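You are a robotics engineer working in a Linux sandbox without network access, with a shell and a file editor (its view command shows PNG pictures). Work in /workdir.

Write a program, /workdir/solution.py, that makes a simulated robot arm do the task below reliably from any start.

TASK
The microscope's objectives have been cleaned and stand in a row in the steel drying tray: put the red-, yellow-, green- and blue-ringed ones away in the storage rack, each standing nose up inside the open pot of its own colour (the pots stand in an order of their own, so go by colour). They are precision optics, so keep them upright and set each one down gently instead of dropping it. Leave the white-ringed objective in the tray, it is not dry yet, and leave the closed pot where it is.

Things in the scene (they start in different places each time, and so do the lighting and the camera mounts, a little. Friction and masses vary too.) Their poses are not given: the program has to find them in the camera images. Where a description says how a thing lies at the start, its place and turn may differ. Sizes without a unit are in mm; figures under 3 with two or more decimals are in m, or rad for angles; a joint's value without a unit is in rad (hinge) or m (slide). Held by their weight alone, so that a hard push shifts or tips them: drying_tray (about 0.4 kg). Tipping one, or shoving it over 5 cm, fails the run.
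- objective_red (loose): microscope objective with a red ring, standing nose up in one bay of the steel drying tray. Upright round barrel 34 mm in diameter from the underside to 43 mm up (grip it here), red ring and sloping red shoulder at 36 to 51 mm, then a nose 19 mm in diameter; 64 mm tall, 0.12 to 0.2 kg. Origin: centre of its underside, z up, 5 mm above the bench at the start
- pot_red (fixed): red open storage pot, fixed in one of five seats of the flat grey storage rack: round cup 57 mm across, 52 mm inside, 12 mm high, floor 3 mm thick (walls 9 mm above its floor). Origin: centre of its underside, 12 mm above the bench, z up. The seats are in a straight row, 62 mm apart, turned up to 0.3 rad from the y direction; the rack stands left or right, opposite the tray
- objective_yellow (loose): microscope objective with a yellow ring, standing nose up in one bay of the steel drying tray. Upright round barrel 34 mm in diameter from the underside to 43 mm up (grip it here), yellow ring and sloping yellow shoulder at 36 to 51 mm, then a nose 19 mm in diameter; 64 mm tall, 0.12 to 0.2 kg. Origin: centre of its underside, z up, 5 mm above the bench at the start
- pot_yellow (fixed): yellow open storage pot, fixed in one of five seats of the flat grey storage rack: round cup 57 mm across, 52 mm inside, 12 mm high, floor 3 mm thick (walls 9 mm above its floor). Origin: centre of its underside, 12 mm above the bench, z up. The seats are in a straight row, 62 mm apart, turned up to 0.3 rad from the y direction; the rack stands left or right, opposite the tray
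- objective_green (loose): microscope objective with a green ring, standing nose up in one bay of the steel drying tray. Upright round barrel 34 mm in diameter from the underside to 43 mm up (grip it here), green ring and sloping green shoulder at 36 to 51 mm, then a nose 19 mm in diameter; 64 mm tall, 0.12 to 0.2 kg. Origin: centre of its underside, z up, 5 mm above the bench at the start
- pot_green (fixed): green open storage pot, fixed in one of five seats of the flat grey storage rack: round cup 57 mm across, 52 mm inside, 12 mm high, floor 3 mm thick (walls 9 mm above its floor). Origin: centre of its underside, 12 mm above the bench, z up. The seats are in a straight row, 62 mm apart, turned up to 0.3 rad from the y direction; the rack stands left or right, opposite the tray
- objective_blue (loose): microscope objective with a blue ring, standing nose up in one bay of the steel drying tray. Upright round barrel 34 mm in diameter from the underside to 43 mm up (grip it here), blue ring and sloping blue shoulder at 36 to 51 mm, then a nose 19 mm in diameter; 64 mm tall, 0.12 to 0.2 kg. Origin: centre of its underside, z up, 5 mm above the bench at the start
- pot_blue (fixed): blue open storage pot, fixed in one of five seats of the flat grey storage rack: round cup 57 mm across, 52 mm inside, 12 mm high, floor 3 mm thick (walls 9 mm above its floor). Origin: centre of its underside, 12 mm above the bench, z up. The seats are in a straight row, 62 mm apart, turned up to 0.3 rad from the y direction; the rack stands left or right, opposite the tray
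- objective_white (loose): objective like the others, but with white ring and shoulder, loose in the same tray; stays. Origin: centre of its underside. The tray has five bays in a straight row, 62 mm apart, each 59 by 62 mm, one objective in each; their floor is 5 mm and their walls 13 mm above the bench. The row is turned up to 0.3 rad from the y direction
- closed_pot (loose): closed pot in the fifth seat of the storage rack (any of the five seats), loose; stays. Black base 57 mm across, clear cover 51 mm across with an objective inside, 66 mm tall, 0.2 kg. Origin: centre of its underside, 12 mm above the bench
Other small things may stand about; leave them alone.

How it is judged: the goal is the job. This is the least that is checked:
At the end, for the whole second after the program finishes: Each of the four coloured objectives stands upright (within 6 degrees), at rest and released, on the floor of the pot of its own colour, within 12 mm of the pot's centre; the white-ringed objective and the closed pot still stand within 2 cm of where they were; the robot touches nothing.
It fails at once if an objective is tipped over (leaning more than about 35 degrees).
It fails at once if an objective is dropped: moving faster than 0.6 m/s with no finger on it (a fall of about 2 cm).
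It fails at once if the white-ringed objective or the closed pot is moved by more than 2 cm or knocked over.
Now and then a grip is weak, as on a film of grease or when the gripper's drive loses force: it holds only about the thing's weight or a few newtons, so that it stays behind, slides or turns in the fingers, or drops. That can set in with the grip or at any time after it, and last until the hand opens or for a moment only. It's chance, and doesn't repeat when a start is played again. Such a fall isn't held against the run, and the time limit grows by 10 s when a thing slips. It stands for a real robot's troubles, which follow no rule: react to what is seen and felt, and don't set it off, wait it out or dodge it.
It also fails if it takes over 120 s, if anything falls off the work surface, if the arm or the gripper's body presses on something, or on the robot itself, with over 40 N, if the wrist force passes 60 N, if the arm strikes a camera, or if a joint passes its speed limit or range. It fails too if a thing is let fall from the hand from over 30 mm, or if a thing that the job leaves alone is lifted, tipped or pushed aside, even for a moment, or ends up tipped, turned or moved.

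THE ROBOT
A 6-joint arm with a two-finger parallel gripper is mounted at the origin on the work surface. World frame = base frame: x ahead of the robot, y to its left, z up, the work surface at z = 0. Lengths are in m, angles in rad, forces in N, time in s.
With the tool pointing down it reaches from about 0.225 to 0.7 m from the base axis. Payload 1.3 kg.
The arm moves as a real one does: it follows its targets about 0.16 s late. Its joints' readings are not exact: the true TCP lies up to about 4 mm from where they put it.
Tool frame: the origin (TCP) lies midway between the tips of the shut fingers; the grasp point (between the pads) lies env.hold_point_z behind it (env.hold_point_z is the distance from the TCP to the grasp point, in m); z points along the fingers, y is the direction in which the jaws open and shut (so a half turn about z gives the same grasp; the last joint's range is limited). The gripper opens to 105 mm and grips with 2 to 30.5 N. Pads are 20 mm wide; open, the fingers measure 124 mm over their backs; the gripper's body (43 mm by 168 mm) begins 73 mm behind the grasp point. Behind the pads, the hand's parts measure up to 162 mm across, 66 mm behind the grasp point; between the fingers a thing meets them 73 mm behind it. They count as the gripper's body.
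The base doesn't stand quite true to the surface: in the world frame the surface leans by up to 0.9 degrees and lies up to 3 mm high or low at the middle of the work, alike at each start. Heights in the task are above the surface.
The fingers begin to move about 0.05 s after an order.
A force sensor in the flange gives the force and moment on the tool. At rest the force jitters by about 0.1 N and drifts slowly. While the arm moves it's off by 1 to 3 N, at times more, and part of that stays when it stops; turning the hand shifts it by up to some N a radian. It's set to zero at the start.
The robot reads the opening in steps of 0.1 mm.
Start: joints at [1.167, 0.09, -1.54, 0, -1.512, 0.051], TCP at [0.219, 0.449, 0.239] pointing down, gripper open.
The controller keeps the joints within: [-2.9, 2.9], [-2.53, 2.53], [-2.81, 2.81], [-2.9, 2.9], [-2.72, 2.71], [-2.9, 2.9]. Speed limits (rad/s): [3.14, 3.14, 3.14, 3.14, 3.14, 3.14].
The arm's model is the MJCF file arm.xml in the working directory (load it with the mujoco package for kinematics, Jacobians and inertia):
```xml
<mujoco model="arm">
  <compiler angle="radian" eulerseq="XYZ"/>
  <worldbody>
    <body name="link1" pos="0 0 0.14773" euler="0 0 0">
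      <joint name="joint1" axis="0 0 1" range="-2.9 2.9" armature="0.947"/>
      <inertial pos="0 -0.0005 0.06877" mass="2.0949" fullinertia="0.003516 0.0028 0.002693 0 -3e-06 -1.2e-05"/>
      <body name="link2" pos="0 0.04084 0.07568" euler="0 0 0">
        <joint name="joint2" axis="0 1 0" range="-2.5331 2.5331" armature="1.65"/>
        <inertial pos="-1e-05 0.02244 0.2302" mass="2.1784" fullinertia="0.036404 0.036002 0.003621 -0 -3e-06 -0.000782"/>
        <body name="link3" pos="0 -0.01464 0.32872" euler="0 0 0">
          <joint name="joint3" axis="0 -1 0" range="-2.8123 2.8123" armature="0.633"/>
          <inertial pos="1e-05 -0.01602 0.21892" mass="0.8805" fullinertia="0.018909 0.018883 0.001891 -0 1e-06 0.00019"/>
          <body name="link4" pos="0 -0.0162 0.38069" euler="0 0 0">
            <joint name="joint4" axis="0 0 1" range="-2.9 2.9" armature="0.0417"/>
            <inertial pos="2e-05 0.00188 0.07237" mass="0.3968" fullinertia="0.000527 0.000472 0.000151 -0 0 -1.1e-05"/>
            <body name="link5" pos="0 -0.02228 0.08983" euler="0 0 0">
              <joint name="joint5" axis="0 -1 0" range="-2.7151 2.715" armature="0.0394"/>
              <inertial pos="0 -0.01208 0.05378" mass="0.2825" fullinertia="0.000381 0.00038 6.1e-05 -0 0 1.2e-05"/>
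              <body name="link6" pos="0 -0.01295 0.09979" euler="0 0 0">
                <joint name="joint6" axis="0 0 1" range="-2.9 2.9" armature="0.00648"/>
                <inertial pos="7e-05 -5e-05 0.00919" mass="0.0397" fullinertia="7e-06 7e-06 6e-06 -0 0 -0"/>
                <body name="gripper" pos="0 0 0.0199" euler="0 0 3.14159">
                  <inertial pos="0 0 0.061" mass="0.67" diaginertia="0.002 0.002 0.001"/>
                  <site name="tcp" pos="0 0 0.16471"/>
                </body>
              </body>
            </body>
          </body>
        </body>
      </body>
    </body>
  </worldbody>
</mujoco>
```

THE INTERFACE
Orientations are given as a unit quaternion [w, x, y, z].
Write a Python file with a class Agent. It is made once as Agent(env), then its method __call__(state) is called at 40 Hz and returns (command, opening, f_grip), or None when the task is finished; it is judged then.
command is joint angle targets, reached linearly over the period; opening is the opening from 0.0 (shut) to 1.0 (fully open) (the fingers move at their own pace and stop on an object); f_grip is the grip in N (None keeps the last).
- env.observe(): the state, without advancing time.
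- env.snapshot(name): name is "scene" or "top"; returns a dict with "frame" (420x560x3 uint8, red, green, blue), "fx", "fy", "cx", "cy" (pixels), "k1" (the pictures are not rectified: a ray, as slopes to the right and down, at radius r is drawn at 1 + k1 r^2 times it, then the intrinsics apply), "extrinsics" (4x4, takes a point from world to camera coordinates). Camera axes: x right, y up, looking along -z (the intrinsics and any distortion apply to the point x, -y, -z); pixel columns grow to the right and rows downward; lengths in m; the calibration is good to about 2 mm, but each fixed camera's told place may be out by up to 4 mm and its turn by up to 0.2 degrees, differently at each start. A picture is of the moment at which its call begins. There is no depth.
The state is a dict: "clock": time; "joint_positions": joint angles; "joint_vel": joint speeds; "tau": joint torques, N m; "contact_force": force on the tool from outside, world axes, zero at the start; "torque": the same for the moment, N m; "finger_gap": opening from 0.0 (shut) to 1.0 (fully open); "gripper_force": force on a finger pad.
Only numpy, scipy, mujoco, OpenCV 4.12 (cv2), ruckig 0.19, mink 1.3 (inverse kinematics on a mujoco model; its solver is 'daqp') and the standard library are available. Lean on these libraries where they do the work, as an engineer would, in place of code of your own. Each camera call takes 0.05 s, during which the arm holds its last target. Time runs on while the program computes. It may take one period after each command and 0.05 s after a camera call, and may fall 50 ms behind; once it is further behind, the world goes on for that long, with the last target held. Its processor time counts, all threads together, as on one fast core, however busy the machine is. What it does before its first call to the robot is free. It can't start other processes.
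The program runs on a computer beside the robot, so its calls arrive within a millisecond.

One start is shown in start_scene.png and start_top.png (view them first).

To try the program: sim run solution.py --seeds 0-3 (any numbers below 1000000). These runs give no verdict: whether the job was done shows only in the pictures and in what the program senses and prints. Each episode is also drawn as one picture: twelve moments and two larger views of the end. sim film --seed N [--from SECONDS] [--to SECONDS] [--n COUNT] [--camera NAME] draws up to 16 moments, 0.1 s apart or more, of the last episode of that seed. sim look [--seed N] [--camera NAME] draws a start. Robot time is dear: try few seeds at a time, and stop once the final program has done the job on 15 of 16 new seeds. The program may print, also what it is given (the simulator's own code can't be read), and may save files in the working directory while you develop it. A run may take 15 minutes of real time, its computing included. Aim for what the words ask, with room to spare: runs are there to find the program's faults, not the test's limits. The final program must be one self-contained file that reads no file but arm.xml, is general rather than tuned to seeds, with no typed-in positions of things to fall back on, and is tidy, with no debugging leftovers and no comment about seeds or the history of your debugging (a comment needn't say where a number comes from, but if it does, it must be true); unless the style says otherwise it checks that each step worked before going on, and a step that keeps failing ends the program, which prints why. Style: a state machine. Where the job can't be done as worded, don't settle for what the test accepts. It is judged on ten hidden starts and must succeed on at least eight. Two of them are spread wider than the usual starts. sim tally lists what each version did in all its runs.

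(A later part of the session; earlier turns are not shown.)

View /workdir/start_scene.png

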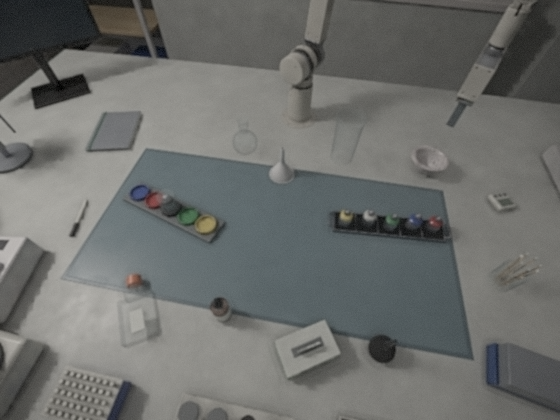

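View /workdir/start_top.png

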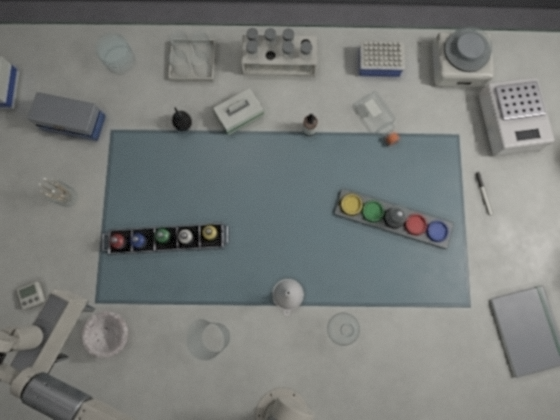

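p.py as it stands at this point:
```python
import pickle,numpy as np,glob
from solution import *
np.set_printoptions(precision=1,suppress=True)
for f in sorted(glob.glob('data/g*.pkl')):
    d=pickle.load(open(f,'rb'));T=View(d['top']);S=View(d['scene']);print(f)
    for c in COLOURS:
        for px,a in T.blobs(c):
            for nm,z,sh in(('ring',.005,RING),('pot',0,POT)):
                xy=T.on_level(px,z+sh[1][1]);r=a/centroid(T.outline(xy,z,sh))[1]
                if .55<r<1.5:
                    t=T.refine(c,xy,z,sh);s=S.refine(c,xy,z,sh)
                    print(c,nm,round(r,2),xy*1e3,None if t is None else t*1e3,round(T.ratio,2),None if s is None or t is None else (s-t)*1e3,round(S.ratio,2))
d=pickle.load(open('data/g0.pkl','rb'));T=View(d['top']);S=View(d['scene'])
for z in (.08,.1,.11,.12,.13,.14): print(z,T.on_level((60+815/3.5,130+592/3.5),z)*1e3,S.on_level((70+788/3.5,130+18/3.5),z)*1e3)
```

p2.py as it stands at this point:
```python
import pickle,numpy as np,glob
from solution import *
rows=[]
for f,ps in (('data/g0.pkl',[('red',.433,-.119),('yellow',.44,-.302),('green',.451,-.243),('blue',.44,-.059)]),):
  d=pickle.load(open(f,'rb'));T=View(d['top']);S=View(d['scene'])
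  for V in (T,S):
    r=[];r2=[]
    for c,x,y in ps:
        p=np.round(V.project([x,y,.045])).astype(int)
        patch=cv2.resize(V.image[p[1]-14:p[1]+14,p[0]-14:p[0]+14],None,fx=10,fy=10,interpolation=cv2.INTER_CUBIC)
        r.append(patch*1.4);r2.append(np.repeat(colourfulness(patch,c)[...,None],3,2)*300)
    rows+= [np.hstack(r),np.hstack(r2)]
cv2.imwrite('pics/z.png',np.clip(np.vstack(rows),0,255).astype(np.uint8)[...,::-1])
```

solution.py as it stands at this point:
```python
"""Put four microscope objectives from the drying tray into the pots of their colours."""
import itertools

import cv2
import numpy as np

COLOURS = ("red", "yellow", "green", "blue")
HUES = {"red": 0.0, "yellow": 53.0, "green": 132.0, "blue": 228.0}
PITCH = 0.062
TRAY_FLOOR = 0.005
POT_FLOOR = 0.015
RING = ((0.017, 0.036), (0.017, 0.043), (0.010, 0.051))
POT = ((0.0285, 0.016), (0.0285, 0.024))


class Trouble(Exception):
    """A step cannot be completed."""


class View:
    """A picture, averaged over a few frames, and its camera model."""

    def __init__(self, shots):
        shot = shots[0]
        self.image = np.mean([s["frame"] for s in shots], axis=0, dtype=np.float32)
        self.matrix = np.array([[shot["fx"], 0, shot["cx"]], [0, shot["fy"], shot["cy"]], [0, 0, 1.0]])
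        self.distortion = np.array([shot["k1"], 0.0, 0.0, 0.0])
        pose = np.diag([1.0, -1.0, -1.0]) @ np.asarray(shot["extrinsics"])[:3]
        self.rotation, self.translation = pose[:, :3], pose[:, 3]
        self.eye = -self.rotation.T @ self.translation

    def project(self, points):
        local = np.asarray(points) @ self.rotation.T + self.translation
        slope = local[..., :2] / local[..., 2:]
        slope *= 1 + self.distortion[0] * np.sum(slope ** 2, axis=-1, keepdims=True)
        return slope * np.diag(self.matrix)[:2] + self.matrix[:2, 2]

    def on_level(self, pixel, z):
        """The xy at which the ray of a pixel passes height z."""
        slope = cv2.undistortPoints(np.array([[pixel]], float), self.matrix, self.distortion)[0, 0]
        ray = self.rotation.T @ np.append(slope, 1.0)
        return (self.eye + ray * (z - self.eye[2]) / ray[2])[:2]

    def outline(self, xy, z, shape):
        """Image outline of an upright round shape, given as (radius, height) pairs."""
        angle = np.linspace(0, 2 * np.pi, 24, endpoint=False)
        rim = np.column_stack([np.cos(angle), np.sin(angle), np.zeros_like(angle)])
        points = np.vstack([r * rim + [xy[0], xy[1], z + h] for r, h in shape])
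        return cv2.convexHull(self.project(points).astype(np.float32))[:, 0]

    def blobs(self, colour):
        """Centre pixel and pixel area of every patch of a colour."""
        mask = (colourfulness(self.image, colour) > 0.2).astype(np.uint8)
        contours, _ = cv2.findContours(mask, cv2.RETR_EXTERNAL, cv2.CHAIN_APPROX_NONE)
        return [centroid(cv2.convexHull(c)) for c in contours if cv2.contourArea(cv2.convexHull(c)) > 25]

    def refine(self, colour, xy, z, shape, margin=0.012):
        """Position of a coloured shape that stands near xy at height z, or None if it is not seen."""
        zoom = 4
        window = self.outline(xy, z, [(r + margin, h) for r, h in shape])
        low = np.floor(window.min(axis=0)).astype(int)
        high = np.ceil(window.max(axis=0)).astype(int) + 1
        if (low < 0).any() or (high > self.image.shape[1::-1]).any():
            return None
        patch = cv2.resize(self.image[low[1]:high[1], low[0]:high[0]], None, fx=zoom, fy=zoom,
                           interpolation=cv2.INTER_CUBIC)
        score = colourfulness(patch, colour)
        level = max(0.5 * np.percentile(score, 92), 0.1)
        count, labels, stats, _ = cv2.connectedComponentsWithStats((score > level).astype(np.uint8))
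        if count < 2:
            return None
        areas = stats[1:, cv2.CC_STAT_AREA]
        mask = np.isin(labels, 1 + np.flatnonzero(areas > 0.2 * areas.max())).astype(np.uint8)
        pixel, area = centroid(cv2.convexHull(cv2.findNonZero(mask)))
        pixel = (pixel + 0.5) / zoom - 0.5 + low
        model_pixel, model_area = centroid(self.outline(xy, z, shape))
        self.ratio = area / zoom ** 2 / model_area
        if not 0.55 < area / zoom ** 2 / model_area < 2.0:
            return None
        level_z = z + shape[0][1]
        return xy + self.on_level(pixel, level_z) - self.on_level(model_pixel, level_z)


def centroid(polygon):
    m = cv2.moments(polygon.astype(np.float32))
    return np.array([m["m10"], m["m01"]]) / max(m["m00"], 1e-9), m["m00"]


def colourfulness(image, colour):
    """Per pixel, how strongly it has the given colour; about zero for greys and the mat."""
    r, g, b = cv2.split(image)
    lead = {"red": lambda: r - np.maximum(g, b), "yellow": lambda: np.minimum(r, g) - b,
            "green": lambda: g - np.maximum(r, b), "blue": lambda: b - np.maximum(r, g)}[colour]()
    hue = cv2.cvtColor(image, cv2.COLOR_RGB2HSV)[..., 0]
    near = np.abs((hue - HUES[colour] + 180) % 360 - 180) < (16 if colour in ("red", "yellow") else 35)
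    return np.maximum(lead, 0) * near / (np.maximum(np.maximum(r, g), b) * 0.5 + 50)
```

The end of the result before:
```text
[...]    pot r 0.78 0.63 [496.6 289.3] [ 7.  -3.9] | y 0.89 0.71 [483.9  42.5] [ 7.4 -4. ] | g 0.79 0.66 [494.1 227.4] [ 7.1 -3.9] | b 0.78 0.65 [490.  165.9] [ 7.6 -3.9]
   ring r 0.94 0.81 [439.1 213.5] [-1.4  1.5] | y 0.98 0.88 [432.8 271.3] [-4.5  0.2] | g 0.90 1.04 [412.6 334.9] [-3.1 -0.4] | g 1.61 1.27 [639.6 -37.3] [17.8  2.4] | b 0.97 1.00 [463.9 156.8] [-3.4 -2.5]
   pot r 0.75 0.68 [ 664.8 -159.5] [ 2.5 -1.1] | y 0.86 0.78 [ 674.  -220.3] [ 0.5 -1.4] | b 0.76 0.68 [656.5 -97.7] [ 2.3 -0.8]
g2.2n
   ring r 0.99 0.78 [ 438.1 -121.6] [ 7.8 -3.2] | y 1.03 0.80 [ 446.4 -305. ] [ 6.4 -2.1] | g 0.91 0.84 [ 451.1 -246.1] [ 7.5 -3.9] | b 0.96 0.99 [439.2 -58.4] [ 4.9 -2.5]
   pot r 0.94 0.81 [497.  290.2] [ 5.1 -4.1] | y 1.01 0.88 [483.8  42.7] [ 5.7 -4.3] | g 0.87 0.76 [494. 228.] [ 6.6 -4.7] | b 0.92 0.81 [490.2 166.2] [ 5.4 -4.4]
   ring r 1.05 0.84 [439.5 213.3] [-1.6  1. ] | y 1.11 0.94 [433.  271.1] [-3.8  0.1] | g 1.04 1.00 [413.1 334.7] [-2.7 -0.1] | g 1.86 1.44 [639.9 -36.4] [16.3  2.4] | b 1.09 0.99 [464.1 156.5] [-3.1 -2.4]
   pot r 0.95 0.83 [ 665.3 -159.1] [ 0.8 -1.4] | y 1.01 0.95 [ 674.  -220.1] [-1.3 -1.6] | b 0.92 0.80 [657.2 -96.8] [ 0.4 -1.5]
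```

```bash
cd /workdir; cat > solution.py <<'E'
"""Put four microscope objectives from the drying tray into the pots of their colours.

Both cameras find the objectives and the pots. The fingertips feel for the bench, and the first
finger to meet a barrel tells how far the cameras and the arm disagree. Each objective is carried
just above the bench with the jaws along the way, so that one that slips stays upright between the
fingers; it is then set down, looked for and gripped afresh.
"""
import collections
import dataclasses
import enum
import itertools

import cv2
import mink
import mujoco
import numpy as np
import ruckig

DT = 0.025
COLOURS = ("red", "yellow", "green", "blue")
HUES = {"red": 0.0, "yellow": 53.0, "green": 132.0, "blue": 228.0}

# The things. Round shapes are (radius, height) pairs; heights of places are above the bench.
BARREL = 0.034
RING = ((0.018, 0.036), (0.018, 0.043), (0.011, 0.051))
POT = ((0.0285, 0.016), (0.0285, 0.024))
PITCH = 0.062
ROW_HALF_WIDTH = 0.038
TRAY_FLOOR, TRAY_WALL = 0.005, 0.013
POT_FLOOR, POT_RIM = 0.015, 0.024

# The hand.
STROKE = 0.105
GAP_APPROACH = 0.064
GAP_HOLD = 0.024
GAP_RELEASE = 0.052
GRIP_FORCE = 22.0
GRIP_HEIGHT = 0.017     # fingertips above the objective's underside
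WRIST_LIMIT = 2.75
REACH = (0.26, 0.74)

# The ways.
TRAVEL_HEIGHT = 0.135   # of the fingertips, over everything that stands about
CARRY_HEIGHT = 0.008    # of the objective's underside, over free bench
HEADROOM = 0.006        # of the objective's underside, over a wall or rim
LANE = 0.09             # from the middle of a row to the free bench beside it
CLEARANCE = 0.045       # from the objective's axis to anything it passes
HAND_RADIUS = 0.10

Pace = collections.namedtuple("Pace", "speed acceleration spin")
FAST = Pace(0.50, 1.6, 2.0)
DOWN = Pace(0.22, 1.0, 2.0)
CARRY = Pace(0.24, 0.6, 2.4)
CROSS = Pace(0.10, 0.5, 2.4)
FEEL = Pace(0.008, 0.2, 1.0)

MAX_ATTEMPTS = 4


class Trouble(Exception):
    """The job cannot go on."""


def direction(angle):
    return np.array([np.cos(angle), np.sin(angle)])


def bearing(vector):
    return np.arctan2(vector[1], vector[0])


# ------------------------------------------------------------------------------------------ seeing

def centroid(polygon):
    """Centre and area of a polygon."""
    m = cv2.moments(polygon.astype(np.float32))
    return np.array([m["m10"], m["m01"]]) / max(m["m00"], 1e-9), m["m00"]


def colourfulness(image, colour):
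    """Per pixel, by how much the colour's channels lead the others; zero where another colour wins."""
    r, g, b = cv2.split(image)
    lead = {"red": r - np.maximum(g, b), "yellow": np.minimum(r, g) - b,
            "green": g - np.maximum(r, b), "blue": b - np.maximum(r, g)}
    return np.maximum(lead[colour], 0) * (lead[colour] >= np.max(list(lead.values()), axis=0))


class View:
    """A picture, averaged over a few frames, with its camera model."""

    def __init__(self, shots):
        shot = shots[0]
        self.image = np.mean([s["frame"] for s in shots], axis=0, dtype=np.float32)
        self.matrix = np.array([[shot["fx"], 0, shot["cx"]], [0, shot["fy"], shot["cy"]], [0, 0, 1.0]])
        self.distortion = np.array([shot["k1"], 0.0, 0.0, 0.0])
        pose = np.diag([1.0, -1.0, -1.0]) @ np.asarray(shot["extrinsics"])[:3]
        self.rotation, self.translation = pose[:, :3], pose[:, 3]
        self.eye = -self.rotation.T @ self.translation

    def project(self, points):
        local = np.asarray(points) @ self.rotation.T + self.translation
        slope = local[..., :2] / local[..., 2:]
        slope *= 1 + self.distortion[0] * np.sum(slope ** 2, axis=-1, keepdims=True)
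        return slope * np.diag(self.matrix)[:2] + self.matrix[:2, 2]

    def on_level(self, pixel, z):
        """The xy at which a pixel's ray passes height z."""
        slope = cv2.undistortPoints(np.array([[pixel]], float), self.matrix, self.distortion)[0, 0]
        ray = self.rotation.T @ np.append(slope, 1.0)
        return (self.eye + ray * (z - self.eye[2]) / ray[2])[:2]

    def outline(self, xy, z, shape):
        """Outline in the picture of an upright round shape."""
        rim = np.vstack([direction(np.linspace(0, 2 * np.pi, 24, endpoint=False)), np.zeros(24)]).T
        points = np.vstack([r * rim + [xy[0], xy[1], z + h] for r, h in shape])
        return cv2.convexHull(self.project(points).astype(np.float32))[:, 0]

    def blobs(self, colour, z):
        """Place, at height z, and area, in rings, of each patch of a colour within the arm's reach."""
        hue, _, value = cv2.split(cv2.cvtColor(self.image, cv2.COLOR_RGB2HSV))
        mask = (np.abs((hue - HUES[colour] + 180) % 360 - 180) < (16 if colour in COLOURS[:2] else 35))
        mask &= colourfulness(self.image, colour) > 8 + 0.09 * value
        contours, _ = cv2.findContours(mask.astype(np.uint8), cv2.RETR_EXTERNAL, cv2.CHAIN_APPROX_SIMPLE)
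        found = []
        for contour in contours:
            pixel, area = centroid(cv2.convexHull(contour))
            if area > 30:
                xy = self.on_level(pixel, z)
                size = area / centroid(self.outline(xy, 0.0, RING))[1]
                if 0.4 < size < 4 and np.linalg.norm(xy) < REACH[1] + 0.1:
                    found.append((xy, size))
        return found

    def refine(self, colour, xy, z, shape):
        """Exact place of a coloured shape that stands near xy at height z, or None if it isn't there."""
        zoom = 4
        window = self.outline(xy, z, [(r + 0.018, h) for r, h in shape])
        low = np.floor(window.min(axis=0)).astype(int)
        high = np.ceil(window.max(axis=0)).astype(int) + 1
        if (low < 0).any() or (high > self.image.shape[1::-1]).any():
            return None
        patch = cv2.resize(self.image[low[1]:high[1], low[0]:high[0]], None, fx=zoom, fy=zoom,
                           interpolation=cv2.INTER_CUBIC)
        score = colourfulness(patch, colour)
        level = max(0.5 * np.percentile(score, 95), 8)
        count, labels, stats, _ = cv2.connectedComponentsWithStats((score > level).astype(np.uint8))
        if count < 2:
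            return None
        areas = stats[1:, cv2.CC_STAT_AREA]
        mask = np.isin(labels, 1 + np.flatnonzero(areas > 0.25 * areas.max())).astype(np.uint8)
        pixel, area = centroid(cv2.convexHull(cv2.findNonZero(mask)))
        model_pixel, model_area = centroid(self.outline(xy, z, shape))
        if not 0.6 < area / zoom ** 2 / model_area < 1.6:
            return None
        middle = z + shape[1][1]
        return xy + self.on_level((pixel + 0.5) / zoom - 0.5 + low, middle) - self.on_level(model_pixel, middle)


class Row:
    """Evenly spaced seats, fitted to four of five things that stand in a straight row."""

    def __init__(self, places):
        points = np.array(list(places.values()))
        self.centre = points.mean(axis=0)
        axis = np.linalg.svd(points - self.centre)[2][0]
        self.axis = axis if axis[1] > 0 else -axis
        self.normal = np.array([self.axis[1], -self.axis[0]])
        along = (points - self.centre) @ self.axis
        order = np.argsort(np.argsort(along))
        layouts = [np.array((0,) + rest)[order] for rest in itertools.combinations(range(1, 5), 3)]
        index = min(layouts, key=lambda i: np.std(along - PITCH * i))
        along = PITCH * (index - index.mean())
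        seats = self.centre + np.outer(along, self.axis)
        self.seats = dict(zip(places, seats))
        self.misfit = np.linalg.norm(seats - points, axis=1).max()
        # With no gap among the four, the fifth seat may be at either end.
        overhang = PITCH * (4 - index.max()) + 0.055
        self.ends = along.min() - overhang, along.max() + overhang

    def distance(self, points):
        """Distance of points from the tray or rack that holds the row."""
        along, across = (points - self.centre) @ self.axis, (points - self.centre) @ self.normal
        beyond = np.maximum(np.maximum(self.ends[0] - along, along - self.ends[1]), 0)
        return np.hypot(beyond, np.maximum(np.abs(across) - ROW_HALF_WIDTH, 0))

    def beside(self, xy):
        """The two points of free bench on either side of a seat."""
        on_axis = self.centre + self.axis * ((xy - self.centre) @ self.axis)
        return [on_axis + side * LANE * self.normal for side in (1, -1)]


def find_rows(top):
    """Rough places of the four objectives and of the four pots, or None if either row isn't seen."""
    rows = []
    for blobs in itertools.product(*(top.blobs(colour, 0.035) for colour in COLOURS)):
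        places = {colour: xy for colour, (xy, _) in zip(COLOURS, blobs)}
        row = Row(places)
        if row.misfit < 0.02 and row.axis[1] > 0.7:
            rows.append((row.misfit, np.mean([size for _, size in blobs]), places))
    rows.sort(key=lambda entry: entry[0])
    for first, second in itertools.combinations(rows, 2):
        if all(np.linalg.norm(first[2][c] - second[2][c]) > PITCH for c in COLOURS):
            return [places for _, _, places in sorted((first, second), key=lambda entry: entry[1])]
    return None


class FloorPlan:
    """Where the bench is free: away from the tray, the rack and whatever else the top camera shows."""

    CELL = 0.004
    CORNER = np.array([0.12, -0.70])
    SHAPE = (180, 350)

    def __init__(self, top, rows):
        self.grid = self.CORNER + self.CELL * np.stack(np.indices(self.SHAPE), axis=-1)
        pixels = top.project(np.dstack([self.grid, np.zeros(self.SHAPE)])).astype(np.float32)
        plan = np.log(cv2.GaussianBlur(cv2.remap(top.image, pixels, None, cv2.INTER_LINEAR), (0, 0), 0.8) + 10)
        edges = cv2.morphologyEx(plan, cv2.MORPH_GRADIENT, np.ones((3, 3))).max(axis=2) > 0.14
        to_rows = np.min([row.distance(self.grid) for row in rows], axis=0)
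        free = ~edges | (to_rows < 0.022)
        self.to_clutter = self.CELL * cv2.distanceTransform(free.astype(np.uint8), cv2.DIST_L2, 5)
        radius = np.linalg.norm(self.grid, axis=-1)
        self.clearance = np.minimum(to_rows, self.to_clutter) * ((REACH[0] < radius) & (radius < REACH[1]))

    def cells(self, points):
        index = np.clip(np.round((points - self.CORNER) / self.CELL).astype(int), 0, np.array(self.SHAPE) - 1)
        return index[..., 0], index[..., 1]

    def cost(self, a, b):
        """Cost of straight stretches from a to b: their length, more near clutter, infinite if blocked."""
        cells = self.cells(np.linspace(a, b, 50))
        crowding = np.maximum(HAND_RADIUS - self.to_clutter[cells].min(axis=0), 0)
        blocked = self.clearance[cells].min(axis=0) < CLEARANCE
        return np.where(blocked, np.inf, np.linalg.norm(b - a, axis=-1) + 20 * crowding)

    def route(self, starts, goals):
        """Cheapest way over free bench, with at most one corner, from a start to a goal; or None."""
        corners = self.grid[::5, ::5][self.clearance[::5, ::5] > CLEARANCE]
        options = []
        for start, goal in itertools.product(starts, goals):
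            options.append((float(self.cost(start, goal)), [start, goal]))
            if len(corners):
                costs = self.cost(start, corners) + self.cost(corners, goal) + 0.25
                options.append((costs.min(), [start, corners[costs.argmin()], goal]))
        cost, way = min(options, key=lambda option: option[0])
        return way if np.isfinite(cost) else None

    def free_spot(self, xy):
        """A point near xy with room for the hand."""
        crowding = np.maximum(HAND_RADIUS - self.to_clutter, 0) + 10 * np.maximum(CLEARANCE - self.clearance, 0)
        cost = np.linalg.norm(self.grid - xy, axis=-1) + 3 * crowding
        return self.grid[np.unravel_index(cost.argmin(), self.SHAPE)]


# ------------------------------------------------------------------------------------------ moving

class Arm:
    """Moves the tool, pointing down, along smooth straight lines. A pose is (x, y, z, yaw of the jaws)."""

    def __init__(self, joints):
        self.model = mujoco.MjModel.from_xml_path("arm.xml")
        self.data = mujoco.MjData(self.model)
        self.configuration = mink.Configuration(self.model, np.array(joints))
        self.task = mink.FrameTask("tcp", "site", position_cost=1.0, orientation_cost=0.3)
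        self.limits = [mink.ConfigurationLimit(self.model),
                       mink.VelocityLimit(self.model, {f"joint{i}": 2.7 for i in range(1, 7)})]
        position = self.position(joints)
        yaw = bearing(self.data.site("tcp").xmat.reshape(3, 3)[:, 1])
        self.neutral_yaw = yaw + joints[5] - bearing(position)
        self.generator = ruckig.Ruckig(4, DT)
        self.input, self.output = ruckig.InputParameter(4), ruckig.OutputParameter(4)
        self.input.synchronization = ruckig.Synchronization.Phase
        self.input.current_position = [*position, yaw]
        self.aim(self.pose, FAST)

    @property
    def pose(self):
        return np.array(self.input.current_position)

    def position(self, joints):
        self.data.qpos[:] = joints
        mujoco.mj_kinematics(self.model, self.data)
        return self.data.site("tcp").xpos.copy()

    def wrist_angle(self, xy, yaw):
        """About how far the last joint is turned for a yaw at a place."""
        return abs(bearing(xy) + self.neutral_yaw - yaw)

    def jaw_yaw(self, angle, xy, near):
        """The yaw closest to `near` that puts the jaws along `angle` at the places xy."""
        yaws = angle + np.pi * np.arange(-3, 4)
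        return min(yaws, key=lambda yaw: abs(yaw - near)
                   + 100 * max(max(self.wrist_angle(p, yaw) for p in xy) - WRIST_LIMIT, 0))

    def aim(self, pose, pace):
        self.input.control_interface = ruckig.ControlInterface.Position
        self.input.target_position = list(pose)
        self.input.max_velocity = [pace.speed] * 3 + [pace.spin]
        self.input.max_acceleration = [pace.acceleration] * 3 + [9.0]
        self.input.max_jerk = [12 * pace.acceleration] * 3 + [80.0]
        self.moving = True

    def brake(self):
        self.input.control_interface = ruckig.ControlInterface.Velocity
        self.input.max_acceleration = [1.6] * 3 + [12.0]
        self.input.max_jerk = [30.0] * 3 + [150.0]
        self.moving = True

    def step(self):
        """Advance by one period and return the joint targets."""
        if self.moving:
            self.moving = self.generator.update(self.input, self.output) == ruckig.Result.Working
            self.output.pass_to_input(self.input)
        *position, yaw = self.pose
        rotation = mink.SO3.from_z_radians(yaw + np.pi / 2) @ mink.SO3.from_x_radians(np.pi)
        self.task.set_target(mink.SE3.from_rotation_and_translation(rotation, np.array(position)))
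        for _ in range(2):
            velocity = mink.solve_ik(self.configuration, [self.task], DT / 2, "daqp", 1e-6, limits=self.limits)
            self.configuration.integrate_inplace(velocity, DT / 2)
        return self.configuration.q.copy()


class LinearEstimate:
    """Parameters with a zero-mean prior, refined by linear measurements."""

    def __init__(self, spread, noise):
        self.value = np.zeros(len(spread))
        self.covariance = np.diag(np.square(spread))
        self.noise = noise

    def update(self, row, measured):
        gain = self.covariance @ row / (row @ self.covariance @ row + self.noise ** 2)
        self.value = self.value + gain * (measured - row @ self.value)
        self.covariance = self.covariance - np.outer(gain, row @ self.covariance)


# ------------------------------------------------------------------------------------------ the job

class State(enum.Enum):
    SURVEY = enum.auto()
    FEEL_BENCH = enum.auto()
    CHOOSE = enum.auto()
    APPROACH = enum.auto()
    GRIP = enum.auto()
    LIFT_OUT = enum.auto()
    CARRY = enum.auto()
    LIFT_IN = enum.auto()
    PLACE = enum.auto()
    SET_DOWN = enum.auto()
    LOOK_AGAIN = enum.auto()
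    CHECK = enum.auto()
    DONE = enum.auto()


@dataclasses.dataclass
class Objective:
    colour: str
    xy: np.ndarray      # as the cameras see it
    pot: np.ndarray     # as the cameras see it
    floor: float = TRAY_FLOOR
    attempts: int = 0


class Agent:
    """Each state is a generator method that yields once per period and returns the next state."""

    def __init__(self, env):
        self.env = env
        self.arm = Arm(env.observe()["joint_positions"])
        self.gap_order = STROKE
        self.forces = collections.deque(maxlen=40)
        self.bench = LinearEstimate([0.01, 0.012, 0.012], 0.0005)   # height at the middle, and slopes
        self.offset = LinearEstimate([0.005, 0.005], 0.0015)        # arm's xy minus the cameras'
        self.machine = self.run()

    def __call__(self, state):
        self.tcp = self.arm.position(state["joint_positions"])
        self.gap = state["finger_gap"] * STROKE
        self.pad_force = state["gripper_force"]
        self.forces.append(np.array(state["contact_force"]))
        if not next(self.machine, False):
            return None
        return self.arm.step(), self.gap_order / STROKE, GRIP_FORCE

    def run(self):
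        self.state = State.SURVEY
        try:
            while self.state is not State.DONE:
                self.state = yield from getattr(self, self.state.name.lower())()
            print("All four objectives stand in their pots.")
        except Trouble as trouble:
            print(f"Stopped in state {self.state.name}: {trouble}")

    # ---- senses

    def look(self, frames=2):
        return [View([self.env.snapshot(name) for _ in range(frames)]) for name in ("top", "scene")]

    def force(self, count, skip=0):
        """Mean of the last few force readings, leaving out the newest `skip`."""
        return np.mean(list(self.forces)[-count - skip:len(self.forces) - skip], axis=0)

    @staticmethod
    def bench_terms(xy):
        return np.array([1.0, xy[0] - 0.45, xy[1]])

    def bench_z(self, xy):
        return self.bench_terms(xy) @ self.bench.value

    def locate(self, views, colour, xy, floor, shape):
        """Place of a ring or pot as each camera sees it; None for a camera that doesn't."""
        z = self.bench_z(xy) + floor
        top = views[0].refine(colour, xy, z, shape)
        return top, None if top is None else views[1].refine(colour, top, z, shape)

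    def slip(self):
        """Why the grip can't be trusted, or None."""
        if abs(self.gap - BARREL) > 0.003:
            return f"the fingers are {1000 * self.gap:.1f} mm apart"
        if self.pad_force < 0.5 * GRIP_FORCE:
            return f"the grip fell to {self.pad_force:.1f} N"
        return None

    # ---- steps

    def wait(self, seconds):
        for _ in range(round(seconds / DT)):
            yield True

    def move(self, xy, height, yaw=None, pace=FAST, guard=None, within=0.0, settle=0.0):
        """Take the fingertips to a height above the bench. If the guard objects, stop and return why."""
        target = np.array([*xy, self.bench_z(xy) + height, self.arm.pose[3] if yaw is None else yaw])
        self.arm.aim(target, pace)
        settling = round(settle / DT)
        while True:
            yield True
            reason = guard and guard()
            if reason:
                yield from self.halt()
                return reason
            if not self.arm.moving:
                settling -= 1
            if settling < 0 or np.linalg.norm((target - self.arm.pose) * [1, 1, 1, 0.1]) < within:
                return None

    def halt(self):
        self.arm.brake()
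        while self.arm.moving:
            yield True

    def rise(self):
        yield from self.move(self.arm.pose[:2], TRAVEL_HEIGHT, within=0.02)

    def feel_down(self, lowest):
        """Sink slowly until something bears the hand; return the fingertips' z there, or None."""
        xy = self.arm.pose[:2]
        start = self.force(4)[2]
        touched = []

        def bears():
            if self.force(1)[2] - start > 3.0:
                touched.append(self.tcp[2])
            return bool(touched)

        yield from self.move(xy, lowest, pace=FEEL, guard=bears, settle=0.25)
        if not touched:
            return None
        yield from self.move(xy, touched[0] - self.bench_z(xy), pace=CROSS)
        return touched[0]

    def let_go(self):
        for gap in np.linspace(min(self.gap, BARREL), GAP_RELEASE, 10):
            self.gap_order = gap
            yield True
        for _ in range(round(2.0 / DT)):
            if self.gap > GAP_RELEASE - 0.004:
                return
            yield True
        raise Trouble("the fingers do not open")

    def stand_aside(self, xy):
        """Take the hand to the other half of the bench, out of the cameras' way."""
        spot = np.array([0.45, -np.copysign(0.18, xy[1])])
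        yield from self.rise()
        yield from self.move(spot, TRAVEL_HEIGHT, self.arm.jaw_yaw(self.arm.pose[3], [spot], self.arm.pose[3]),
                             settle=0.15)

    # ---- states

    def survey(self):
        for _ in range(MAX_ATTEMPTS):
            self.views = self.look(3)
            rows = find_rows(self.views[0])
            if rows:
                self.tray, self.rack = Row(rows[0]), Row(rows[1])
                self.plan = FloorPlan(self.views[0], (self.tray, self.rack))
                self.rough = rows
                return State.FEEL_BENCH
            x, y, z, yaw = self.arm.pose
            turned = np.hypot(x, y) * direction(bearing((x, y)) + 0.15)
            yield from self.move(turned, z + 0.03, yaw + 0.15, settle=0.3)
        raise Trouble("the cameras do not show a row of objectives and a row of pots")

    def feel_bench(self):
        self.gap_order = 0.0
        inward = np.sign(self.rack.centre[0] - self.tray.centre[0])
        spots = [self.plan.free_spot(xy) for xy in (
            self.rack.centre - inward * LANE * self.rack.normal,
            *(self.tray.centre + inward * LANE * self.tray.normal + end * self.tray.axis for end in (-0.11, 0.11)))]
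        spots.sort(key=lambda xy: -xy[1])
        height, margin = self.arm.pose[2], 0.014
        for xy in spots:
            yaw = self.arm.jaw_yaw(bearing(self.tray.axis), [xy], self.arm.pose[3])
            yield from self.move(xy, height, yaw, within=0.02)
            yield from self.move(xy, margin, yaw, DOWN, settle=0.3)
            z = yield from self.feel_down(-0.016)
            if z is None:
                raise Trouble("the fingertips find no bench")
            self.bench.update(self.bench_terms(xy), z)
            print("bench", xy, z, self.bench.value)
            yield from self.rise()
            height, margin = TRAVEL_HEIGHT, 0.009
        self.gap_order = GAP_APPROACH

        rings = {c: self.locate(self.views, c, self.rough[0][c], TRAY_FLOOR, RING) for c in COLOURS}
        pots = {c: self.locate(self.views, c, self.rough[1][c], 0.0, POT) for c in COLOURS}
        sightings = [*rings.values(), *pots.values()]
        if any(top is None for top, _ in sightings):
            raise Trouble("a ring or pot does not have the shape it should")
        differences = [scene - top for top, scene in sightings if scene is not None]
        print("diff", np.round(1000 * np.array(differences), 1).tolist())
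        self.blend = 0.5 * np.median(differences, axis=0) if differences else np.zeros(2)
        seats = Row({c: pots[c][0] + self.blend for c in COLOURS}).seats
        self.waiting = [Objective(c, rings[c][0] + self.blend, seats[c]) for c in COLOURS]
        self.placed = []
        return State.CHOOSE

    def choose(self):
        yield from ()
        if not self.waiting:
            return State.CHECK
        self.waiting.sort(key=lambda objective: abs(objective.xy[1]))
        self.job = self.waiting.pop(0)
        return State.APPROACH

    def approach(self):
        job = self.job
        job.attempts += 1
        if job.attempts > MAX_ATTEMPTS:
            raise Trouble(f"the {job.colour} objective is not in its pot after {MAX_ATTEMPTS} attempts")
        row = self.tray if job.floor == TRAY_FLOOR else self.rack
        xy = job.xy + self.offset.value
        self.grip_yaw = self.arm.jaw_yaw(bearing(row.normal), [xy, job.pot], self.arm.pose[3])
        self.gap_order = GAP_APPROACH
        yield from self.move(xy, TRAVEL_HEIGHT, self.grip_yaw, settle=0.1)
        self.look(1)
        yield from self.move(xy, job.floor + GRIP_HEIGHT, pace=DOWN, settle=0.35)
        return State.GRIP

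    def grip(self):
        job = self.job
        jaws = direction(self.grip_yaw)
        xy = self.arm.pose[:2]
        self.gap_order = BARREL + 0.022
        yield from self.wait(0.25)
        rest = self.force(8)
        shift = 0.0
        while self.gap > BARREL + 0.0015 and self.gap_order > GAP_HOLD:
            self.gap_order -= 0.018 * DT
            yield True
            push = (self.force(2) - rest) @ jaws
            if abs(push) > 0.35:
                shift = np.sign(push) * (self.gap - BARREL) / 2
                break
        self.gap_order = self.gap
        xy = xy + shift * jaws
        self.offset.update(jaws, (xy - job.xy) @ jaws)
        print(job.colour, "shift", shift, self.offset.value)
        yield from self.move(xy, job.floor + GRIP_HEIGHT, pace=CROSS, settle=0.15)
        while self.gap_order > GAP_HOLD:
            self.gap_order = max(self.gap_order - 0.05 * DT, GAP_HOLD)
            yield True
        yield from self.wait(0.25)
        print("gap", self.gap, self.pad_force)
        self.grip_offset = self.offset.value
        self.safe_floor = job.floor
        reason = self.slip()
        return self.give_up_grip(reason) if reason else State.LIFT_OUT

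    def give_up_grip(self, reason):
        print(f"Setting the {self.job.colour} objective down: {reason}.")
        return State.SET_DOWN

    def lift_out(self):
        job = self.job
        xy = self.arm.pose[:2]
        starts = self.tray.beside(job.xy) if job.floor == TRAY_FLOOR else [job.xy]
        way = self.plan.route(starts, self.rack.beside(job.pot))
        if way is None:
            raise Trouble("no way")
        self.way = [point + self.offset.value for point in way]
        print("way", np.round(self.way, 3).tolist())
        if job.floor == TRAY_FLOOR:
            height = GRIP_HEIGHT + TRAY_WALL + HEADROOM
            reason = yield from self.move(xy, height, pace=CROSS, guard=self.slip, settle=0.15)
            if reason:
                return self.give_up_grip(reason)
            yield from self.move(self.way[0], height, pace=CROSS)
        self.safe_floor = 0.0
        return State.CARRY

    def carry(self):
        height = GRIP_HEIGHT + CARRY_HEIGHT
        for start, goal in itertools.pairwise(self.way):
            yaw = self.arm.jaw_yaw(bearing(goal - start), [start, goal], self.grip_yaw)
            reason = yield from self.move(start, height, yaw, CROSS, self.slip, settle=0.15)
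            self.look(1)
            reason = reason or (yield from self.move(goal, height, yaw, CARRY, self.slip, settle=0.2))
            self.look(1)
            if reason:
                return self.give_up_grip(reason)
        return State.LIFT_IN

    def lift_in(self):
        height = GRIP_HEIGHT + POT_RIM + HEADROOM
        pot = self.job.pot + self.offset.value
        yaw = self.arm.jaw_yaw(bearing(self.rack.normal), [pot, self.way[-1]], self.grip_yaw)
        reason = yield from self.move(self.way[-1], height, yaw, CROSS, self.slip, settle=0.15)
        if reason:
            return self.give_up_grip(reason)
        yield from self.move(pot, height, yaw, CROSS, settle=0.15)
        return State.PLACE

    def place(self):
        xy = self.arm.pose[:2]
        seated = POT_FLOOR + GRIP_HEIGHT
        yield from self.move(xy, seated + 0.011, pace=CROSS, settle=0.2)
        z = yield from self.feel_down(seated - 0.004)
        print("contact", None if z is None else z - self.bench_z(xy) - seated)
        yield from self.let_go()
        yield from self.rise()
        self.placed.append(self.job)
        return State.CHOOSE

    def set_down(self):
        xy = self.arm.pose[:2]
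        yield from self.halt()
        yield from self.wait(0.3)
        if self.gap > BARREL - 0.003:
            yield from self.feel_down(self.safe_floor + GRIP_HEIGHT - 0.003)
        yield from self.let_go()
        self.job.xy, self.job.floor = xy - self.offset.value, self.safe_floor
        return State.LOOK_AGAIN

    def look_again(self):
        job = self.job
        yield from self.stand_aside(job.xy)
        top, _ = self.locate(self.look(), job.colour, job.xy - self.blend, job.floor, RING)
        if top is None:
            raise Trouble("lost")
        job.xy = top + self.blend
        return State.APPROACH

    def check(self):
        yield from self.stand_aside(self.rack.centre)
        self.look()
        return State.DONE
E
cat > dev.py <<'E'
import sys, pickle, os, time, numpy as np, builtins
_src=open('/workdir/solution.py').read()
_ns={'__name__':__name__}
_clock=[0.0]
def _p(*a): print(f'[{_clock[0]:.1f}]',*a)
_ns['print']=_p
exec(compile(_src,'solution.py','exec'),_ns)
class Env:
    def __init__(s,env,log): s.e=env; s.log=log; s.hold_point_z=env.hold_point_z
    def observe(s): return s.e.observe()
    def snapshot(s,n):
        r=s.e.snapshot(n); s.log['shots'].append((len(s.log['rows']),n,r)); return r
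class Agent:
    def __init__(s,env):
        s.log={'rows':[],'shots':[]}; s.a=_ns['Agent'](Env(env,s.log)); s.name=f'data/r{time.time():.2f}_{os.getpid()}.pkl'
    def save(s):
        a=s.a
        s.log['info']={k:getattr(a,k,None) for k in ('blend','rough')}
        s.log['info'].update(bench=a.bench.value,offset=a.offset.value)
        pickle.dump(s.log,open(s.name,'wb'))
    def __call__(s,st):
        _clock[0]=st['clock']
        if not s.log['rows']: print(s.name)
        r=s.a(st); a=s.a; j=getattr(a,'job',None)
        row=dict(st,tcp=a.tcp,pose=a.arm.pose,state=a.state.name,gap_order=a.gap_order,job=j and (j.colour,j.xy,j.pot,j.floor))
        s.log['rows'].append(row)
        with open(s.name+'.rows','ab') as f: pickle.dump(row,f)
        if r is None: s.save()
        return r
E
cat > p4.py <<'E'
import pickle,numpy as np,glob,time
from solution import *
ims=[]
for f in sorted(glob.glob('data/g*.pkl')):
    d=pickle.load(open(f,'rb'));T=View(d['top']);t=time.time()
    rows=find_rows(T);tr,ra=Row(rows[0]),Row(rows[1]);P=FloorPlan(T,(tr,ra));print(time.time()-t,tr.misfit,ra.misfit)
    im=np.dstack([np.clip(P.to_clutter*2500,0,255),(P.clearance>CLEARANCE)*120,(P.to_clutter==0)*255]).astype(np.uint8).copy()
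    for c in COLOURS:
        t=time.time();w=P.route(tr.beside(rows[0][c]),ra.beside(rows[1][c]));print(c,w,time.time()-t)
        if w: cv2.polylines(im,[np.array([P.cells(p)[::-1] for p in [rows[0][c]]+w+[rows[1][c]]],np.int32)],False,(255,255,255))
    ims.append(im[::-1,::-1])
cv2.imwrite('pics/z.png',cv2.resize(np.vstack(ims),None,fx=3,fy=3,interpolation=0))
a=Arm(d['st']['joint_positions']);print(a.pose,a.neutral_yaw);t=time.time();print([a.step().round(3) for _ in range(3)],time.time()-t)
E
python p4.py
```

View /workdir/pics/z.png

```text
0.06261968612670898 0.0044912485367818635 0.0024643492050064526
red [array([ 0.53354519, -0.11982627]), array([ 0.56, -0.06]), array([0.5840046 , 0.28200402])] 0.007199764251708984
yellow [array([ 0.5409677 , -0.30346891]), array([0.57061515, 0.03796544])] 0.00631403923034668
green [array([ 0.53856481, -0.24401833]), array([ 0.56, -0.06]), array([0.58062831, 0.220467  ])] 0.0059757232666015625
blue None 0.0061359405517578125
0.0571744441986084 0.005077477655610334 0.00036241054536149194
red [array([0.3594984 , 0.19246185]), array([ 0.46, -0.14]), array([ 0.57087122, -0.16912154])] 0.006358623504638672
yellow [array([0.34403145, 0.24854823]), array([ 0.46, -0.14]), array([ 0.57933655, -0.23062267])] 0.005759000778198242
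green None 0.00570225715637207
blue [array([0.37584602, 0.13318196]), array([ 0.46, -0.14]), array([ 0.56242991, -0.10779489])] 0.005688667297363281
[ 0.21889222  0.44879969  0.23721607 -0.45378108] -1.5203223788003766
[array([ 1.168,  0.089, -1.544,  0.   , -1.509,  0.051]), array([ 1.168,  0.089, -1.544,  0.   , -1.509,  0.051]), array([ 1.168,  0.089, -1.544,  0.   , -1.509,  0.051])] 0.0016148090362548828
```

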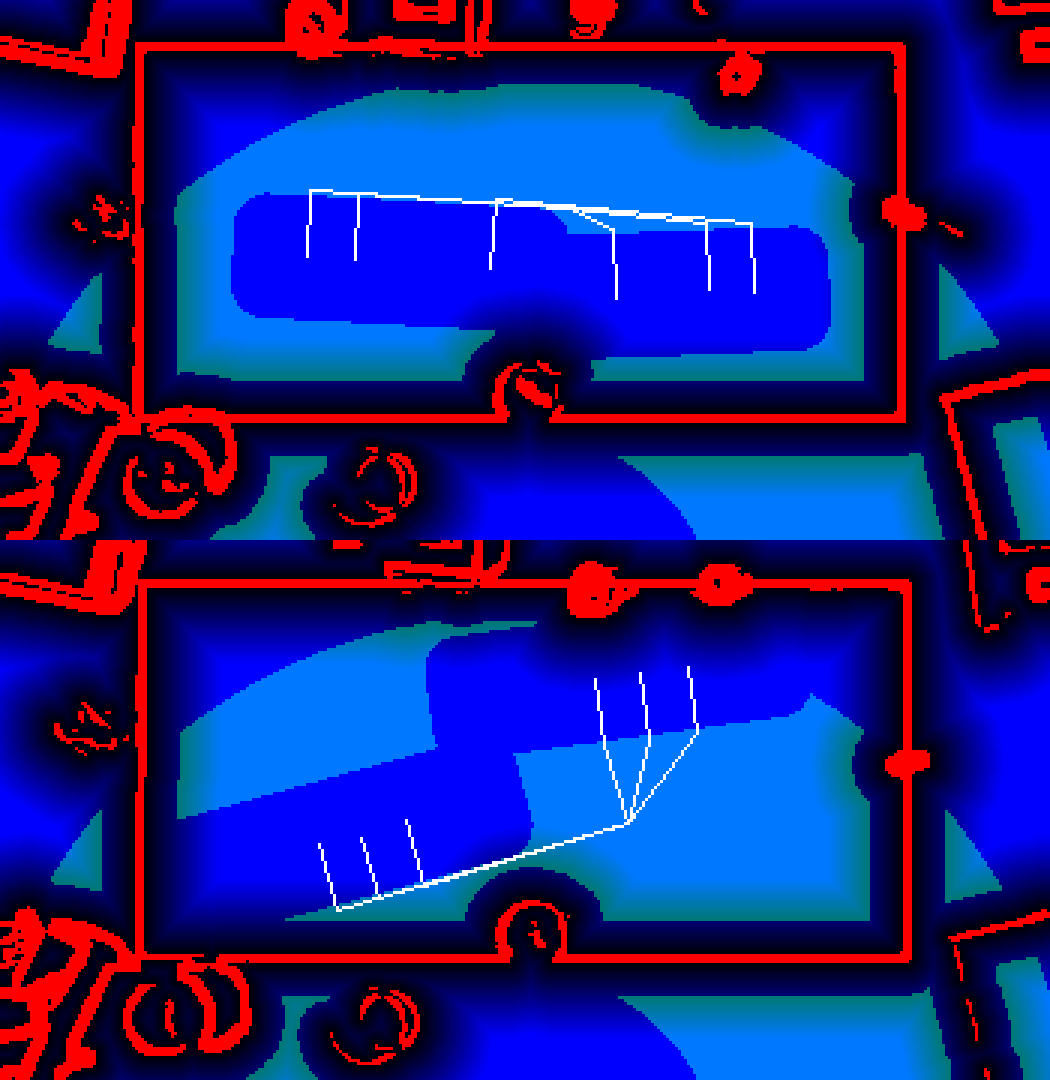

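```bash
cd /workdir; python - <<'E'
s=open('solution.py').read()
a=s.index("        # With no gap among the four");b=s.index("    def beside")
s=s[:a]+'''        # With no gap among the four, the fifth seat may be at either end.
        self.span = along.min(), along.max()
        self.spare = [along.min() - PITCH, along.max() + PITCH] if index.max() == 3 else []

    def distance(self, points, occupied):
        """Distance of points from the row's tray or rack; occupied(xy) tells if anything stands at xy."""
        seats = [*self.span, *(s for s in self.spare if occupied(self.centre + s * self.axis))]
        along, across = (points - self.centre) @ self.axis, (points - self.centre) @ self.normal
        beyond = np.maximum(min(seats) - along, along - max(seats)) - ROW_OVERHANG
        return np.hypot(np.maximum(beyond, 0), np.maximum(np.abs(across) - ROW_HALF_WIDTH, 0))

'''+s[b:]
s=s.replace('''"""The two points of free bench on either side of a seat."""''','''"""The points on either side of a seat from which it is entered."""''')
s=s.replace("ROW_HALF_WIDTH = 0.038\n","ROW_HALF_WIDTH, ROW_OVERHANG = 0.038, 0.048\n")
s=s.replace("CLEARANCE = 0.045 ","CLEARANCE = 0.040 ").replace("LANE = 0.09  ","LANE = 0.088 ")
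s=s.replace('''        to_rows = np.min([row.distance(self.grid) for row in rows], axis=0)
''','''
        def occupied(xy):
            return edges[np.linalg.norm(self.grid - xy, axis=-1) < 0.025].mean() > 0.08

        to_rows = np.min([row.distance(self.grid, occupied) for row in rows], axis=0)
''')
s=s.replace('''(radius < REACH[1]))
''','''(radius < REACH[1]))
        self.corners = self.grid[::6, ::6][self.clearance[::6, ::6] > CLEARANCE]
        self.links = self.costs(self.corners, self.corners)
''')
a=s.index("    def cost(self");b=s.index("    def free_spot")
s=s[:a]+'''    def costs(self, starts, goals):
        """Cost of the straight stretch from each start to each goal; infinite if it is blocked."""
        starts, goals = starts[:, None].astype(np.float32), goals[None].astype(np.float32)
        room, clearance = np.inf, np.inf
        for share in np.linspace(0, 1, 40, dtype=np.float32):
            cells = self.cells(starts + share * (goals - starts))
            room, clearance = np.minimum(room, self.to_clutter[cells]), np.minimum(clearance, self.clearance[cells])
        cost = np.linalg.norm(goals - starts, axis=-1) + self.STOP_COST + 20 * np.maximum(HAND_RADIUS - room, 0)
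        return np.where(clearance < CLEARANCE, np.inf, cost)

    def route(self, starts, goals):
        """Corners of the cheapest way over free bench from any start to any goal, or None."""
        ends = np.array([*starts, *goals])
        points = np.vstack([ends, self.corners])
        graph = np.full((len(points), len(points)), np.inf)
        graph[:len(ends)] = self.costs(ends, points)
        graph[len(ends):, len(ends):] = self.links
        cost, previous, _ = dijkstra(graph, directed=False, indices=range(len(starts)),
                                     return_predecessors=True, min_only=True)
        nodes = [len(starts) + cost[len(starts):len(ends)].argmin()]
        while previous[nodes[0]] >= 0:
            nodes.insert(0, previous[nodes[0]])
        return points[nodes] if len(nodes) > 1 else None

'''+s[b:]
s=s.replace("    SHAPE = (180, 350)\n","    SHAPE = (180, 350)\n    STOP_COST = 0.3\n").replace("import ruckig\n","import ruckig\nfrom scipy.sparse.csgraph import dijkstra\n")
open('solution.py','w').write(s)
E
sed -i 's/if w: /if w is not None: /; s/+w+/+list(w)+/; s/print(c,w,/print(c,/' p4.py; python p4.py
```

View /workdir/pics/z.png

```text
0.4561736583709717 0.0044912485367818635 0.0024643492050064526
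red 0.009127616882324219
yellow 0.007229804992675781
green 0.0075092315673828125
blue 0.00751185417175293
0.37410783767700195 0.005077477655610334 0.00036241054536149194
red 0.007796287536621094
yellow 0.006756782531738281
green 0.006494998931884766
blue 0.006643056869506836
[ 0.21889222  0.44879969  0.23721607 -0.45378108] -1.5203223788003766
[array([ 1.168,  0.089, -1.544,  0.   , -1.509,  0.051]), array([ 1.168,  0.089, -1.544,  0.   , -1.509,  0.051]), array([ 1.168,  0.089, -1.544,  0.   , -1.509,  0.051])] 0.0016684532165527344
```

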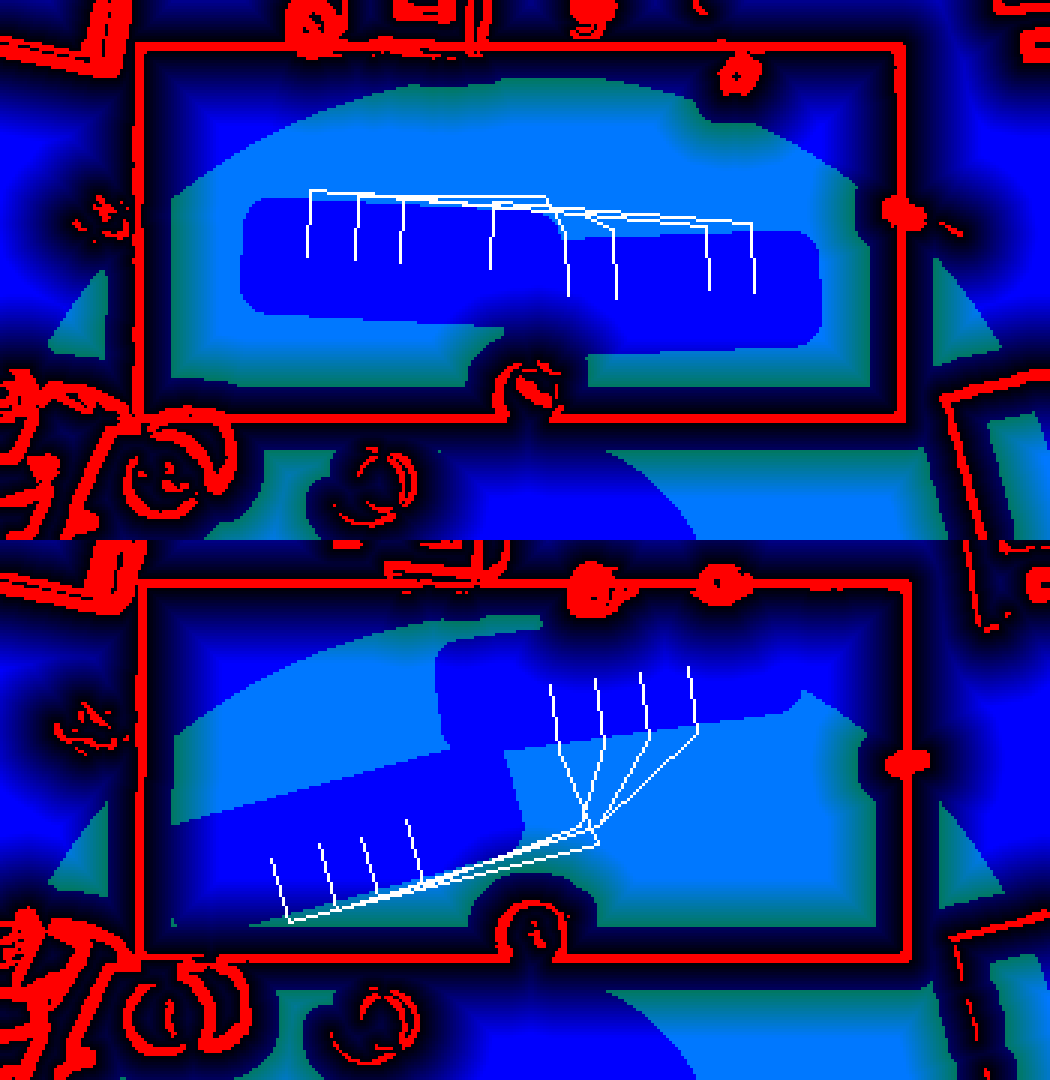

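```bash
cd /workdir; python - <<'E'
s=open('solution.py').read()
s=s.replace('''        seats = [*self.span, *(s for s in self.spare if occupied(self.centre + s * self.axis))]
''','''        # A spare seat is judged by its far half, which the tray's handle doesn't reach.
        seats = [*self.span, *(s for s in self.spare if occupied(self.centre + (s + np.sign(s) * 0.025) * self.axis))]
''')
open('solution.py','w').write(s)
E
sim run dev.py --seeds 0-1
```

```text
seed 0: stopped at 16.13 s: the program stopped with an error, or used up its computing time (16.13 s, 0.41 s of it while the program computed)
  peaks (forces smoothed over 0.04 s; joint_speed as a share of its limit): {'wrist_N': 7.75, 'joint_speed': 0.87}
  printed:
    Traceback (most recent call last):
      File "/workdir/dev.py", line 24, in __call__
        r=s.a(st); a=s.a; j=getattr(a,'job',None)
      File "solution.py", line 396, in __call__
        if not next(self.machine, False):
               ~~~~^^^^^^^^^^^^^^^^^^^^^
      File "solution.py", line 404, in run
        self.state = yield from getattr(self, self.state.name.lower())()
                     ^^^^^^^^^^^^^^^^^^^^^^^^^^^^^^^^^^^^^^^^^^^^^^^^^^^
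      File "solution.py", line 586, in grip
        push = (self.force(2) - rest) @ jaws
               ~~~~~~~~~~~~~~~~~~~~~~~^~~~~~
    ValueError: matmul: Input operand 1 has a mismatch in its core dimension 0, with gufunc signature (n?,k),(k,m?)->(n?,m?) (size 2 is different from 3)
    data/r1799214173.04_1942.pkl
    [4.9] bench [0.492 0.376] 0.004170878257875432 [0.00345094 0.00020871 0.00186848]
    [8.8] bench [0.556 0.164] 0.00394871509514208 [0.00369533 0.00046352 0.00120572]
    [12.9] bench [ 0.568 -0.14 ] 0.004244811427239953 [ 0.00432668 -0.00171648 -0.00042464]
    [13.4] diff [[1.9, 0.2], [0.9, 0.2], [2.0, -0.5], [2.0, -2.1], [3.7, -0.2], [2.6, -0.4], [3.1, -0.3], [3.1, -0.5]]
seed 1: stopped at 16.05 s: the program stopped with an error, or used up its computing time (16.05 s, 0.47 s of it while the program computed)
  peaks (forces smoothed over 0.04 s; joint_speed as a share of its limit): {'wrist_N': 10.16, 'joint_speed': 0.79}
  printed:
    Traceback (most recent call last):
      File "/workdir/dev.py", line 24, in __call__
        r=s.a(st); a=s.a; j=getattr(a,'job',None)
      File "solution.py", line 396, in __call__
        if not next(self.machine, False):
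               ~~~~^^^^^^^^^^^^^^^^^^^^^
      File "solution.py", line 404, in run
        self.state = yield from getattr(self, self.state.name.lower())()
                     ^^^^^^^^^^^^^^^^^^^^^^^^^^^^^^^^^^^^^^^^^^^^^^^^^^^
      File "solution.py", line 586, in grip
        push = (self.force(2) - rest) @ jaws
               ~~~~~~~~~~~~~~~~~~~~~~~^~~~~~
    ValueError: matmul: Input operand 1 has a mismatch in its core dimension 0, with gufunc signature (n?,k),(k,m?)->(n?,m?) (size 2 is different from 3)
    data/r1799214173.00_1945.pkl
    [4.9] bench [0.4   0.184] 0.004297683089214049 [ 0.0040742  -0.00029334  0.0010795 ]
    [8.9] bench [ 0.528 -0.072] 0.004195231418432643 [4.21709192e-03 4.56285228e-05 4.18842392e-04]
    [12.8] bench [ 0.54  -0.292] 0.004646836887548994 [ 0.0043898  -0.00256308 -0.00145452]
    [13.3] diff [[11.5, -1.7], [12.0, -0.7], [11.7, -2.7], [10.1, -1.6], [9.4, -4.0], [9.7, -3.6], [10.2, -4.6], [9.5, -3.8]]
seed 0 drawn, picture: /workdir/pics/film_4_0.png
seed 1 drawn, picture: /workdir/pics/film_4_1.png
2 run
```

```bash
cd /workdir; sed -i 's/(self.force(2) - rest) @ jaws/(self.force(2) - rest)[:2] @ jaws/' solution.py; rm data/r*; sim run dev.py --seeds 1
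```

```text
seed 1: ran (77.01 s, 0.53 s of it while the program computed)
  peaks (forces smoothed over 0.04 s; joint_speed as a share of its limit): {'wrist_N': 10.16, 'joint_speed': 0.79}
  printed:
    data/r1799214192.07_3619.pkl
    [4.9] bench [0.4   0.184] 0.00429762211863538 [ 0.00407414 -0.00029334  0.00107949]
    [8.9] bench [ 0.528 -0.072] 0.004195360940908249 [4.21715396e-03 4.59169963e-05 4.18272951e-04]
    [12.8] bench [ 0.54  -0.292] 0.0046469228395957796 [ 0.00438981 -0.00256199 -0.00145451]
    [13.3] diff [[11.5, -1.7], [12.0, -0.7], [11.7, -2.7], [10.1, -1.6], [9.4, -4.0], [9.7, -3.6], [10.2, -4.6], [9.5, -3.8]]
    [16.2] blue shift -0.010382352941176471 [0.00951707 0.00039087]
    [17.6] gap 0.03349685893774986 21.989576518535614
    [17.6] way [[0.539, -0.057], [0.586, -0.028], [0.585, 0.16]]
    [28.6] contact 0.0006229121744733973
    [32.1] red shift -0.01058173900628212 [0.01457584 0.00059864]
    [33.5] gap 0.03349685893774986 21.99933260679245
    [33.5] way [[0.546, -0.119], [0.567, -0.075], [0.597, 0.284]]
    [44.2] contact 0.008876496936958557
    [48.2] green shift -0.00951834665905197 [0.01765362 0.00072504]
    [49.6] gap 0.03402855511136494 21.545547489076853
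    [49.6] way [[0.554, -0.243], [0.596, 0.222]]
    [59.1] contact 0.00830419769322465
    [63.3] yellow shift -0.008189106225014276 [0.01965416 0.00080721]
    [64.6] gap 0.03389563106796117 21.596279349178076
    [64.6] way [[0.559, -0.301], [0.588, 0.037]]
    [73.7] contact 0.008210374824393615
    [75.4] All four objectives stand in their pots.
seed 1 drawn, picture: /workdir/pics/film_5_1.png
1 run
```

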